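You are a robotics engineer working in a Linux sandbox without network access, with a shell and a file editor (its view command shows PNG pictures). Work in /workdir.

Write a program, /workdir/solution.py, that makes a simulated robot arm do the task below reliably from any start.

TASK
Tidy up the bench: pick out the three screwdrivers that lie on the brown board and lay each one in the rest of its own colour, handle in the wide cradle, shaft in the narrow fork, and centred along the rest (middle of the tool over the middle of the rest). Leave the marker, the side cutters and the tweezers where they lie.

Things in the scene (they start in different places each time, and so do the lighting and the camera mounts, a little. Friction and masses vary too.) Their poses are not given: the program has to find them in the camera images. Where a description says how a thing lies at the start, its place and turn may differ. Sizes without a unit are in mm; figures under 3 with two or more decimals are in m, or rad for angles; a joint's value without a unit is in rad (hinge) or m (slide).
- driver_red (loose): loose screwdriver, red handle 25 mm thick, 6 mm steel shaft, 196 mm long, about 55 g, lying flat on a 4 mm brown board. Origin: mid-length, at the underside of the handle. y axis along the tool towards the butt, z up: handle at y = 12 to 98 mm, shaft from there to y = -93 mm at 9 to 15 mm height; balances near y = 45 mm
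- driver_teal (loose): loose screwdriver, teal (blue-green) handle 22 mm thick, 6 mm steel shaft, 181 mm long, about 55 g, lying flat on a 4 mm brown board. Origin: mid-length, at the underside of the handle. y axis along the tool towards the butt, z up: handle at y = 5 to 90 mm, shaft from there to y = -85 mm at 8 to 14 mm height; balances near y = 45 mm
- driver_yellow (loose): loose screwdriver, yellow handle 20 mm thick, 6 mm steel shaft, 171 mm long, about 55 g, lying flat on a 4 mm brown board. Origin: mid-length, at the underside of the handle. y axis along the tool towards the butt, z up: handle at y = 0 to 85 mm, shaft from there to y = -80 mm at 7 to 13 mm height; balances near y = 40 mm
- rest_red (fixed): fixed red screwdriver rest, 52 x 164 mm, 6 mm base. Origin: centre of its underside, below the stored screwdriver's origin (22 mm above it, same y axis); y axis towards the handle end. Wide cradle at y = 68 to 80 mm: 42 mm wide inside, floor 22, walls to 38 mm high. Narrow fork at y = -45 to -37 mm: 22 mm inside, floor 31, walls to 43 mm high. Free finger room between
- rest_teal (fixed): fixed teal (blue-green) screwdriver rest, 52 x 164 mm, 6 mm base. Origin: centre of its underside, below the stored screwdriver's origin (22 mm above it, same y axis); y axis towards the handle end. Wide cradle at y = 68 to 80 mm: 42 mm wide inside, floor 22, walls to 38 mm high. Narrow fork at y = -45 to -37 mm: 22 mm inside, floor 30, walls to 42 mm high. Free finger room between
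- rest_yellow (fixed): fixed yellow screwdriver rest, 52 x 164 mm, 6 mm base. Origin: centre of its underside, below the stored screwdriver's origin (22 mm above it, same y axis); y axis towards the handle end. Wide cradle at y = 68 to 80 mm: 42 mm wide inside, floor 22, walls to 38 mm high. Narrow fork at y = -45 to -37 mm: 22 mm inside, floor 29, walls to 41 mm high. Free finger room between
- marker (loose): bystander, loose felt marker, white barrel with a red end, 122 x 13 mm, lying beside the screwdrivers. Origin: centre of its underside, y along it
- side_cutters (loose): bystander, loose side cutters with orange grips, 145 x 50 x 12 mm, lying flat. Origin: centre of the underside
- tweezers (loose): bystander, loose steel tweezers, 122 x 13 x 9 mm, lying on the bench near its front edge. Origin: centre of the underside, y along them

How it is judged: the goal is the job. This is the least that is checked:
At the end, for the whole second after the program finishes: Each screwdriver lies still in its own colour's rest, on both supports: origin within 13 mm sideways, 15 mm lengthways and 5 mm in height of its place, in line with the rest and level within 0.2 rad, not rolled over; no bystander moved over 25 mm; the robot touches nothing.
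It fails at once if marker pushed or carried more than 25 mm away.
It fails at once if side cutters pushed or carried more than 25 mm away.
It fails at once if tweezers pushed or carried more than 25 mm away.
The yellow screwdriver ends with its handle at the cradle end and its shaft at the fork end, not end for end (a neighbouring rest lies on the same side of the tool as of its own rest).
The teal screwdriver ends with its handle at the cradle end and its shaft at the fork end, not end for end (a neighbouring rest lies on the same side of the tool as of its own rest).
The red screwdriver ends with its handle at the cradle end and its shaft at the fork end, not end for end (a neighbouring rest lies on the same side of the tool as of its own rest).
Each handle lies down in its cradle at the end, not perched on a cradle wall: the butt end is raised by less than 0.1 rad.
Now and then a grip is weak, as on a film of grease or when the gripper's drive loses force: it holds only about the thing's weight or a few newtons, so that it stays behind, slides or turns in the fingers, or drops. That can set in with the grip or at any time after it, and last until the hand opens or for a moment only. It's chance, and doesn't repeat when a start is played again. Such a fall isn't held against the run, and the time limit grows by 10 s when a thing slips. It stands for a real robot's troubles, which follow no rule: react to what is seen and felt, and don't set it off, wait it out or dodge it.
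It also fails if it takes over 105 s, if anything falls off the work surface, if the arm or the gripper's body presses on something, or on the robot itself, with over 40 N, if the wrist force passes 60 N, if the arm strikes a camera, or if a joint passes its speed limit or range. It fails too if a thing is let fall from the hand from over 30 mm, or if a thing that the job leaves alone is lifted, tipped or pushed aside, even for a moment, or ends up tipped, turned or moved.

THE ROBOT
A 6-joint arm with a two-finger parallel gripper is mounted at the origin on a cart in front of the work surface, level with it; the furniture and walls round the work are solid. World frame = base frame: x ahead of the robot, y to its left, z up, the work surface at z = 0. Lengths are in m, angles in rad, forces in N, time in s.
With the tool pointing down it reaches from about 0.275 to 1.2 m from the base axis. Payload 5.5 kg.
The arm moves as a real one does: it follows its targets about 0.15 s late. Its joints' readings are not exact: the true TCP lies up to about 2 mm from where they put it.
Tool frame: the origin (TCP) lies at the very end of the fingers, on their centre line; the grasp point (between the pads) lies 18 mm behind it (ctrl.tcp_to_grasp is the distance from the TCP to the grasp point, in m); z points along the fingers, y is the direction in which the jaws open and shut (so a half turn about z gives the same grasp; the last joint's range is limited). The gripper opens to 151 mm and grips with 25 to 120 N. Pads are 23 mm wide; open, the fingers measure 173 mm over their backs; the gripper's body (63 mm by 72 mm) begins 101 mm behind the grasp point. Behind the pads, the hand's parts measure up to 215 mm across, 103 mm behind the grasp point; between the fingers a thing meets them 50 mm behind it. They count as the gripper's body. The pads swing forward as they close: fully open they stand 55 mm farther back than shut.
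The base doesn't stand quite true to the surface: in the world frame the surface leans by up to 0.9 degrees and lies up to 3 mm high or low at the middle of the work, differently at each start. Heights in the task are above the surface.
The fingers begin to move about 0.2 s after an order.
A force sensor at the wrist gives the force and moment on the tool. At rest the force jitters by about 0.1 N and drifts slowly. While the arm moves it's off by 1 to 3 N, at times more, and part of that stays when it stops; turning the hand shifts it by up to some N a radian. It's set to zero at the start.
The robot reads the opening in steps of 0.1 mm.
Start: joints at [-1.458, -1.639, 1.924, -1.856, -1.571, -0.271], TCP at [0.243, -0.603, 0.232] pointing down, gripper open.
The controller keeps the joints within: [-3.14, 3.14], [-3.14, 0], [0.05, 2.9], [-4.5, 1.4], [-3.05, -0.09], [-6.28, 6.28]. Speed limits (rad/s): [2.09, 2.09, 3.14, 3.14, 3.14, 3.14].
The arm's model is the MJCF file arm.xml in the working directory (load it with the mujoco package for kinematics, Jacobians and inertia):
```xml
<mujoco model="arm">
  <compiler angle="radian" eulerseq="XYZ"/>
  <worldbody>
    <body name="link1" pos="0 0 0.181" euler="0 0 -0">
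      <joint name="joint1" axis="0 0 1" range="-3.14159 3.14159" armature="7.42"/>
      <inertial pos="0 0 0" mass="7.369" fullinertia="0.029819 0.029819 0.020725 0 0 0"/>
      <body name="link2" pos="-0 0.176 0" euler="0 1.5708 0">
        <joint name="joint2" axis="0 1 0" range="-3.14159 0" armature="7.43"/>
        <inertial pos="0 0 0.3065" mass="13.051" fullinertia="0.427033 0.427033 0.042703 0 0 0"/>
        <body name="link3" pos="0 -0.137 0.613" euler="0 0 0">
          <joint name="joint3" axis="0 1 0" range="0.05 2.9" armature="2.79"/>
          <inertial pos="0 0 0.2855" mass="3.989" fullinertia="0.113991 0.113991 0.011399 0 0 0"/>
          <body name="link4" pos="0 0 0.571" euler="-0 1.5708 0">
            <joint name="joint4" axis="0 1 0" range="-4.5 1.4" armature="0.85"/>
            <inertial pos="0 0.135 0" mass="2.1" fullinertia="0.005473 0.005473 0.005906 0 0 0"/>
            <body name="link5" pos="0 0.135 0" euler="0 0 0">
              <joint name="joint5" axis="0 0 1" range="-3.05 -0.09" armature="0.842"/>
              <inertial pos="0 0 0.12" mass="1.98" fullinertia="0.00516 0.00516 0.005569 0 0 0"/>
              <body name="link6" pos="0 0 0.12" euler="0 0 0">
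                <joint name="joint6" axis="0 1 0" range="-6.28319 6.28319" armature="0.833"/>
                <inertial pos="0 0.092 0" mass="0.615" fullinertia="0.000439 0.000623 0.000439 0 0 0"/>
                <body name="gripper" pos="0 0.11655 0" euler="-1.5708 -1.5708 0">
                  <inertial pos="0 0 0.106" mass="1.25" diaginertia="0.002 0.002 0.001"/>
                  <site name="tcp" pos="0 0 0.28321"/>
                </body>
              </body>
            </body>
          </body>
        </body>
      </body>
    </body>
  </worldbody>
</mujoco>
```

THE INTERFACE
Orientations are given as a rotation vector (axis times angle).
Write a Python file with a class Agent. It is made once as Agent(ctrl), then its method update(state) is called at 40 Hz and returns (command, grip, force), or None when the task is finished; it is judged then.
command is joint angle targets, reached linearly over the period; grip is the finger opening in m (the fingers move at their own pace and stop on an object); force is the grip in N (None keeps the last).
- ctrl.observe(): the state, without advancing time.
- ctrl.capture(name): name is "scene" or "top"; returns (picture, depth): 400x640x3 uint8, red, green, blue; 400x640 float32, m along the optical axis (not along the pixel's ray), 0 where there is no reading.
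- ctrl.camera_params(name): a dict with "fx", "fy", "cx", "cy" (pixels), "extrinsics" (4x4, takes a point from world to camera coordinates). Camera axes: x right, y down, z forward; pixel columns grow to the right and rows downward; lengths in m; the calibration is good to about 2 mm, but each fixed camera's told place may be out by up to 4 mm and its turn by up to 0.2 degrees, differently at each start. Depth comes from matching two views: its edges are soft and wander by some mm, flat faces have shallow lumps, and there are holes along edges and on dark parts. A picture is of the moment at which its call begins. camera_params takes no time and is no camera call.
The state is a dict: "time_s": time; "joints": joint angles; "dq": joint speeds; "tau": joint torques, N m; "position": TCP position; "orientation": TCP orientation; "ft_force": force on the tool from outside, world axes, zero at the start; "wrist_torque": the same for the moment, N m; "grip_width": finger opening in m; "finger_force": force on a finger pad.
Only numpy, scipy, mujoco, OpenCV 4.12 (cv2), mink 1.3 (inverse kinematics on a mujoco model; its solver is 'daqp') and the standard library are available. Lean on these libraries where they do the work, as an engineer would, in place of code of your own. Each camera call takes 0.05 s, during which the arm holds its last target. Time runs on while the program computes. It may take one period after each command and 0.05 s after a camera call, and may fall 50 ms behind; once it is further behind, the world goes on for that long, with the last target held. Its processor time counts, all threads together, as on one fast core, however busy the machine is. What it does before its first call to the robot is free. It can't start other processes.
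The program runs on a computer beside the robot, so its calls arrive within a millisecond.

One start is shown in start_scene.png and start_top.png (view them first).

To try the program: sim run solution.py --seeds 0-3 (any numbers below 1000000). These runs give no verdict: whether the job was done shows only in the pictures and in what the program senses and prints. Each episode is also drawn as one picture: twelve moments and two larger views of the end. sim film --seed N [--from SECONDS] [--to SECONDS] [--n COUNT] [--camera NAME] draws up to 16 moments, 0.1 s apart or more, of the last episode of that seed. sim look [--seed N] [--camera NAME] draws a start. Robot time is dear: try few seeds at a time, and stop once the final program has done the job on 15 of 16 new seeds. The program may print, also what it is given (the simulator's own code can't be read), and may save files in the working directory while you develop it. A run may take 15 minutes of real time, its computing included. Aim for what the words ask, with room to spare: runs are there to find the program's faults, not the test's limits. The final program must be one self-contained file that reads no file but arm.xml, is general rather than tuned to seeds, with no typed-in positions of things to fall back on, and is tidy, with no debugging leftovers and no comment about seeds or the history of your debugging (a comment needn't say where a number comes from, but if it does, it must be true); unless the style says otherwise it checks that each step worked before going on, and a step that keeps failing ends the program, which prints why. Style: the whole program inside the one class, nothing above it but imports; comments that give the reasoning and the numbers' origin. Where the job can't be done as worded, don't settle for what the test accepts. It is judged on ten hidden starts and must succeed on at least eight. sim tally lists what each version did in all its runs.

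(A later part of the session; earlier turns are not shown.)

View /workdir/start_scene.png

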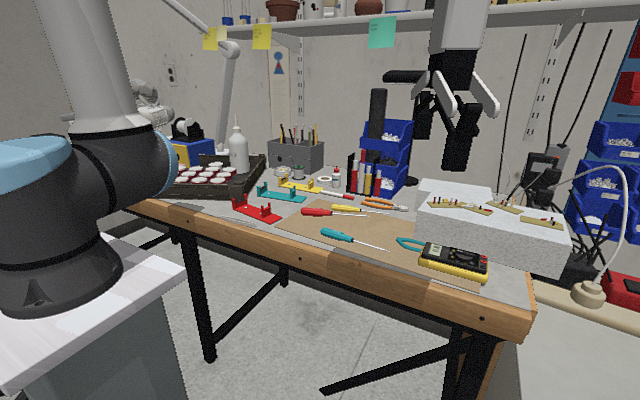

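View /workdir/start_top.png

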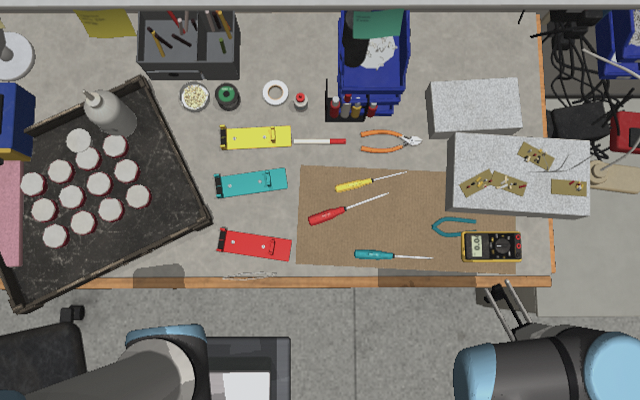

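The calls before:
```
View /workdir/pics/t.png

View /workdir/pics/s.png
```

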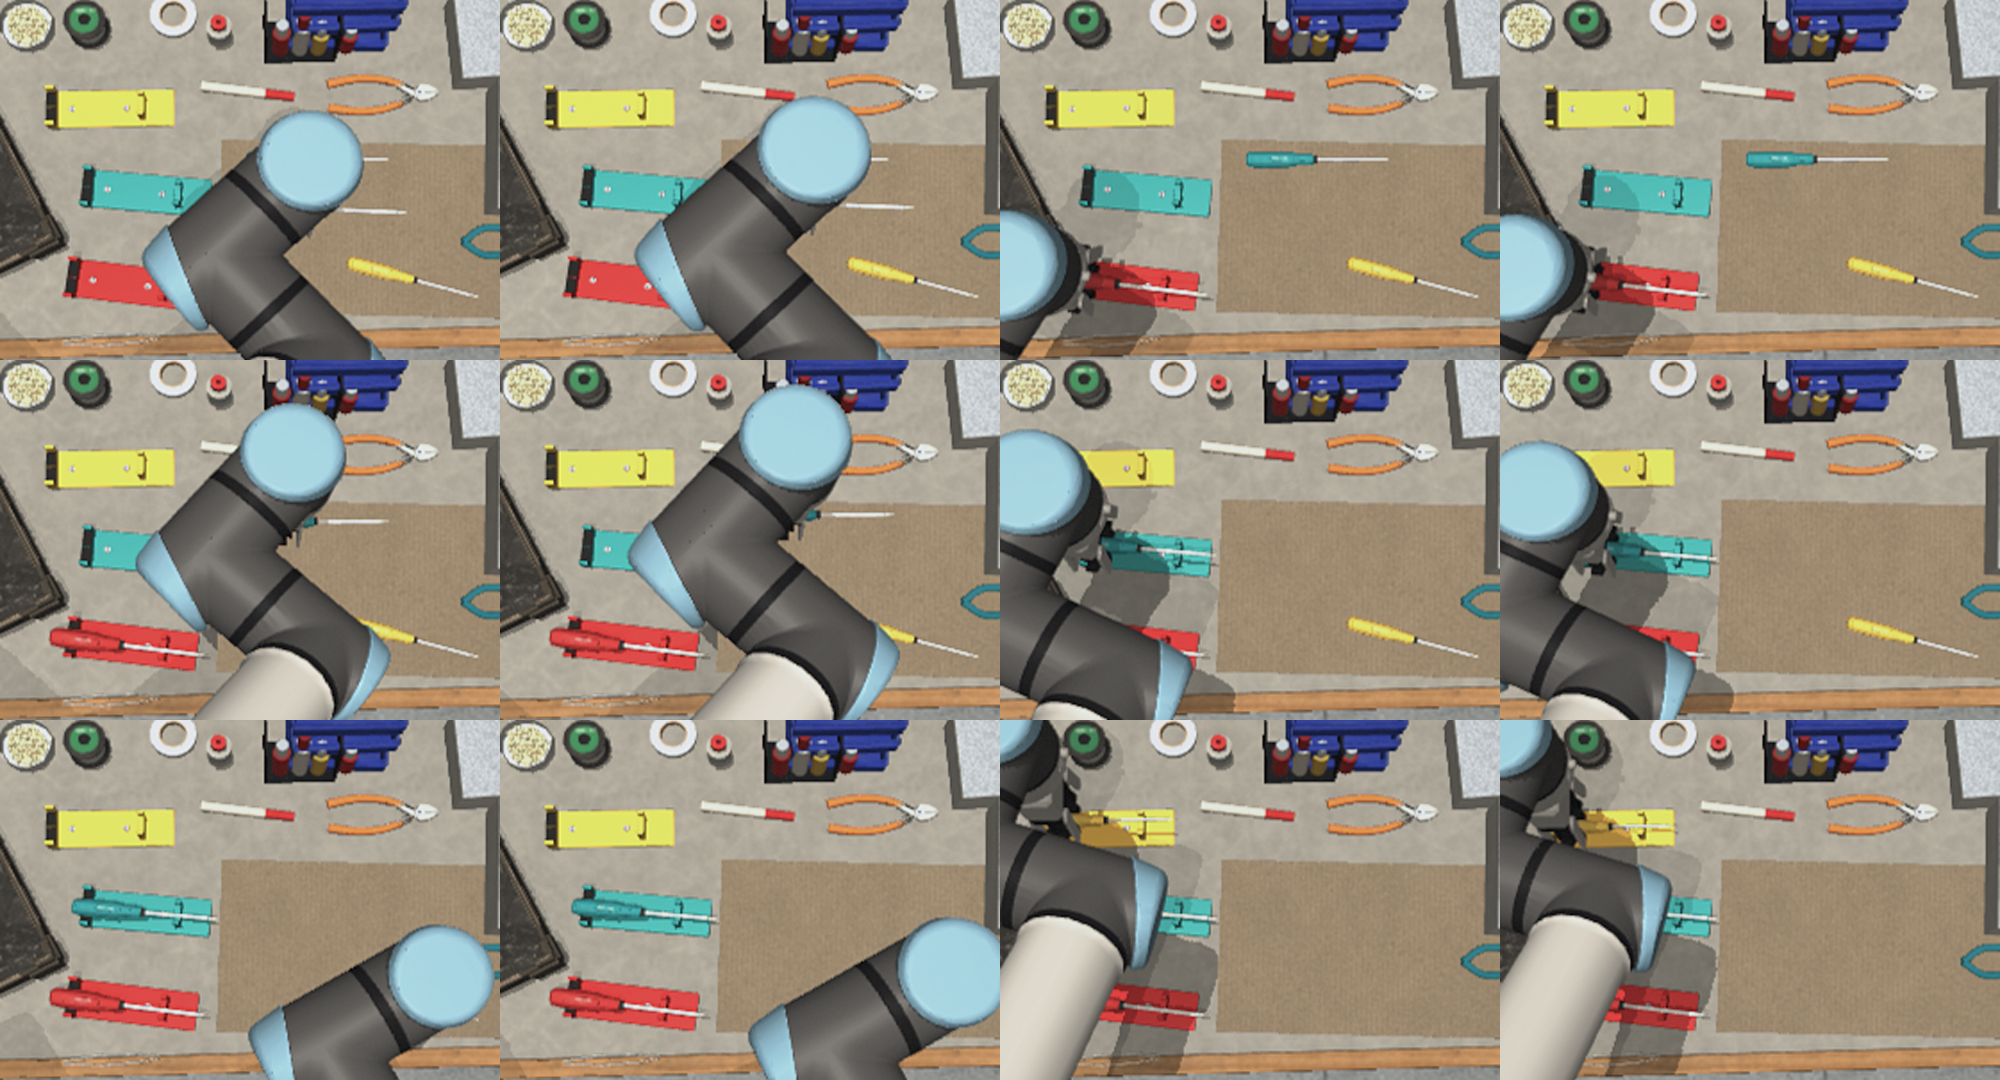

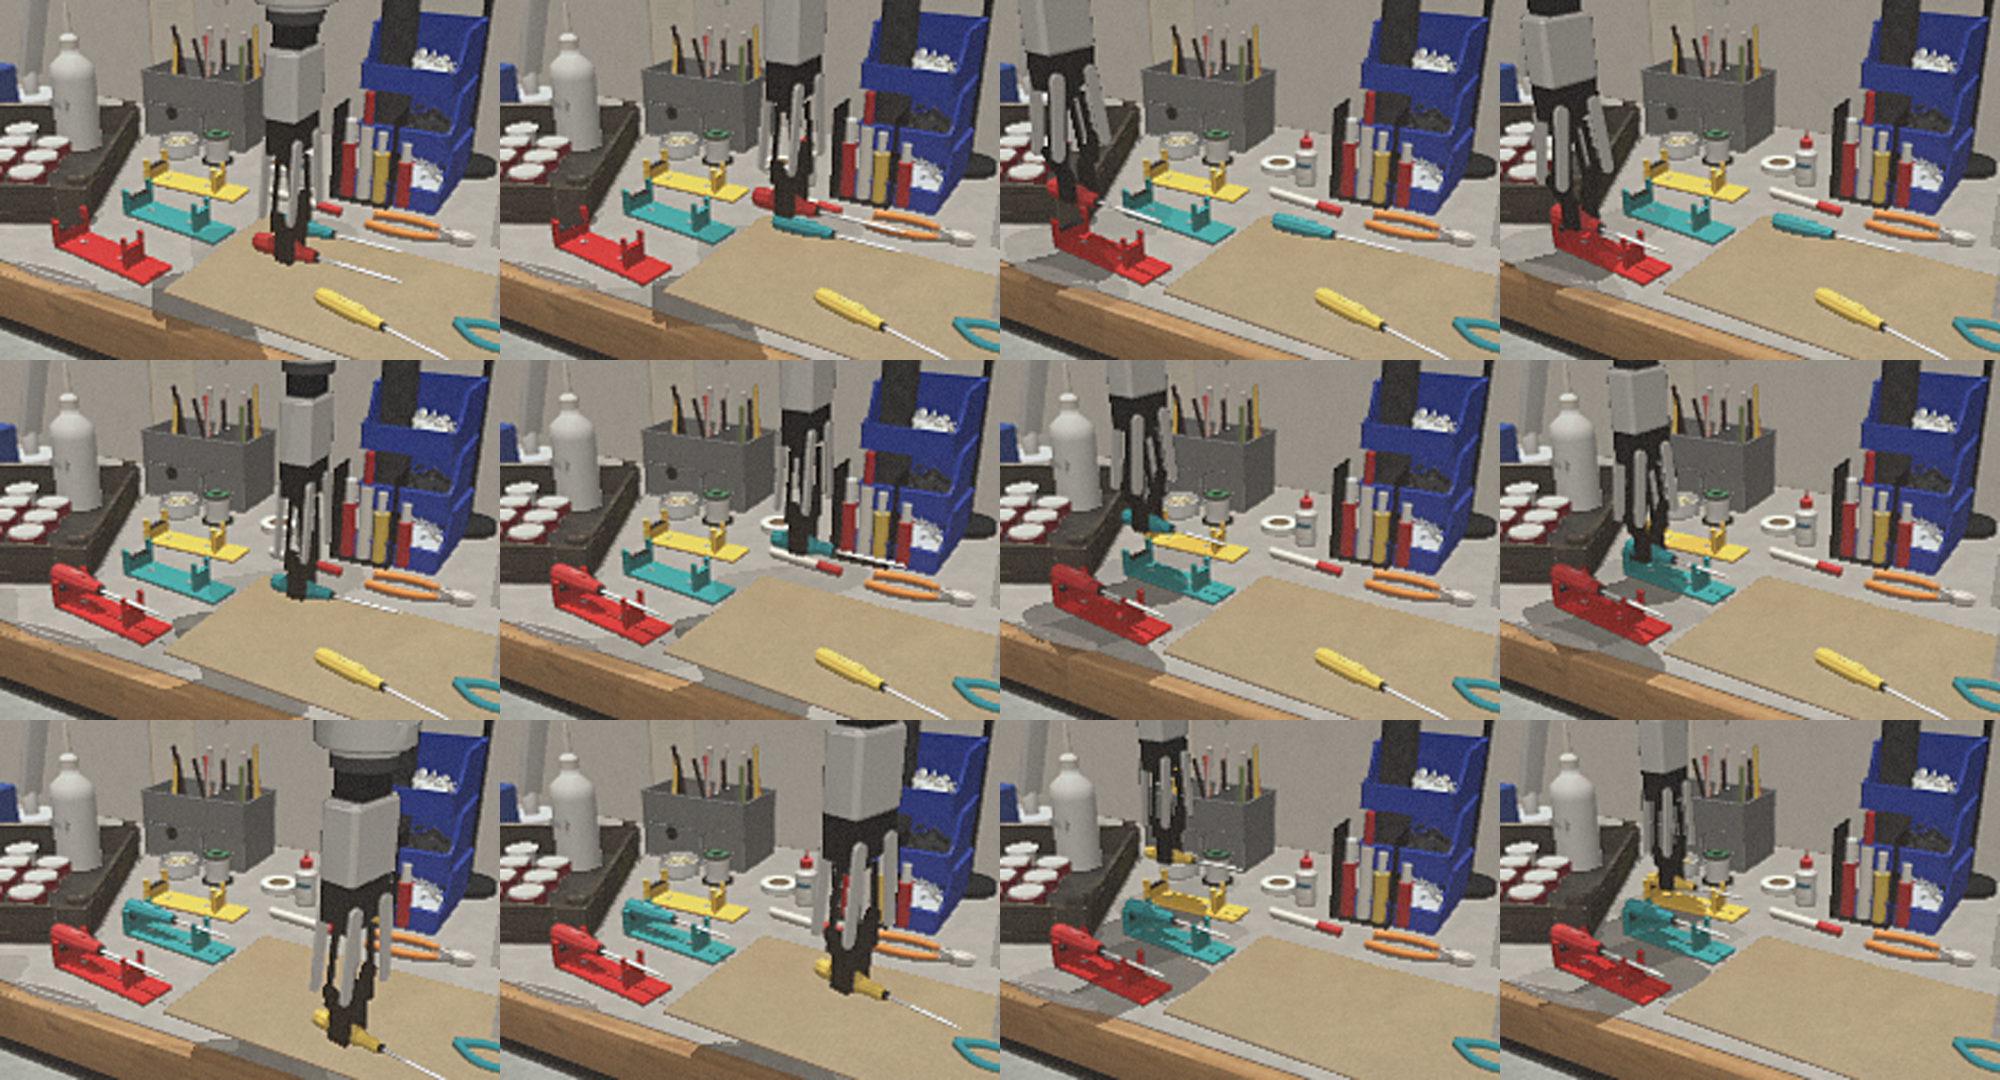

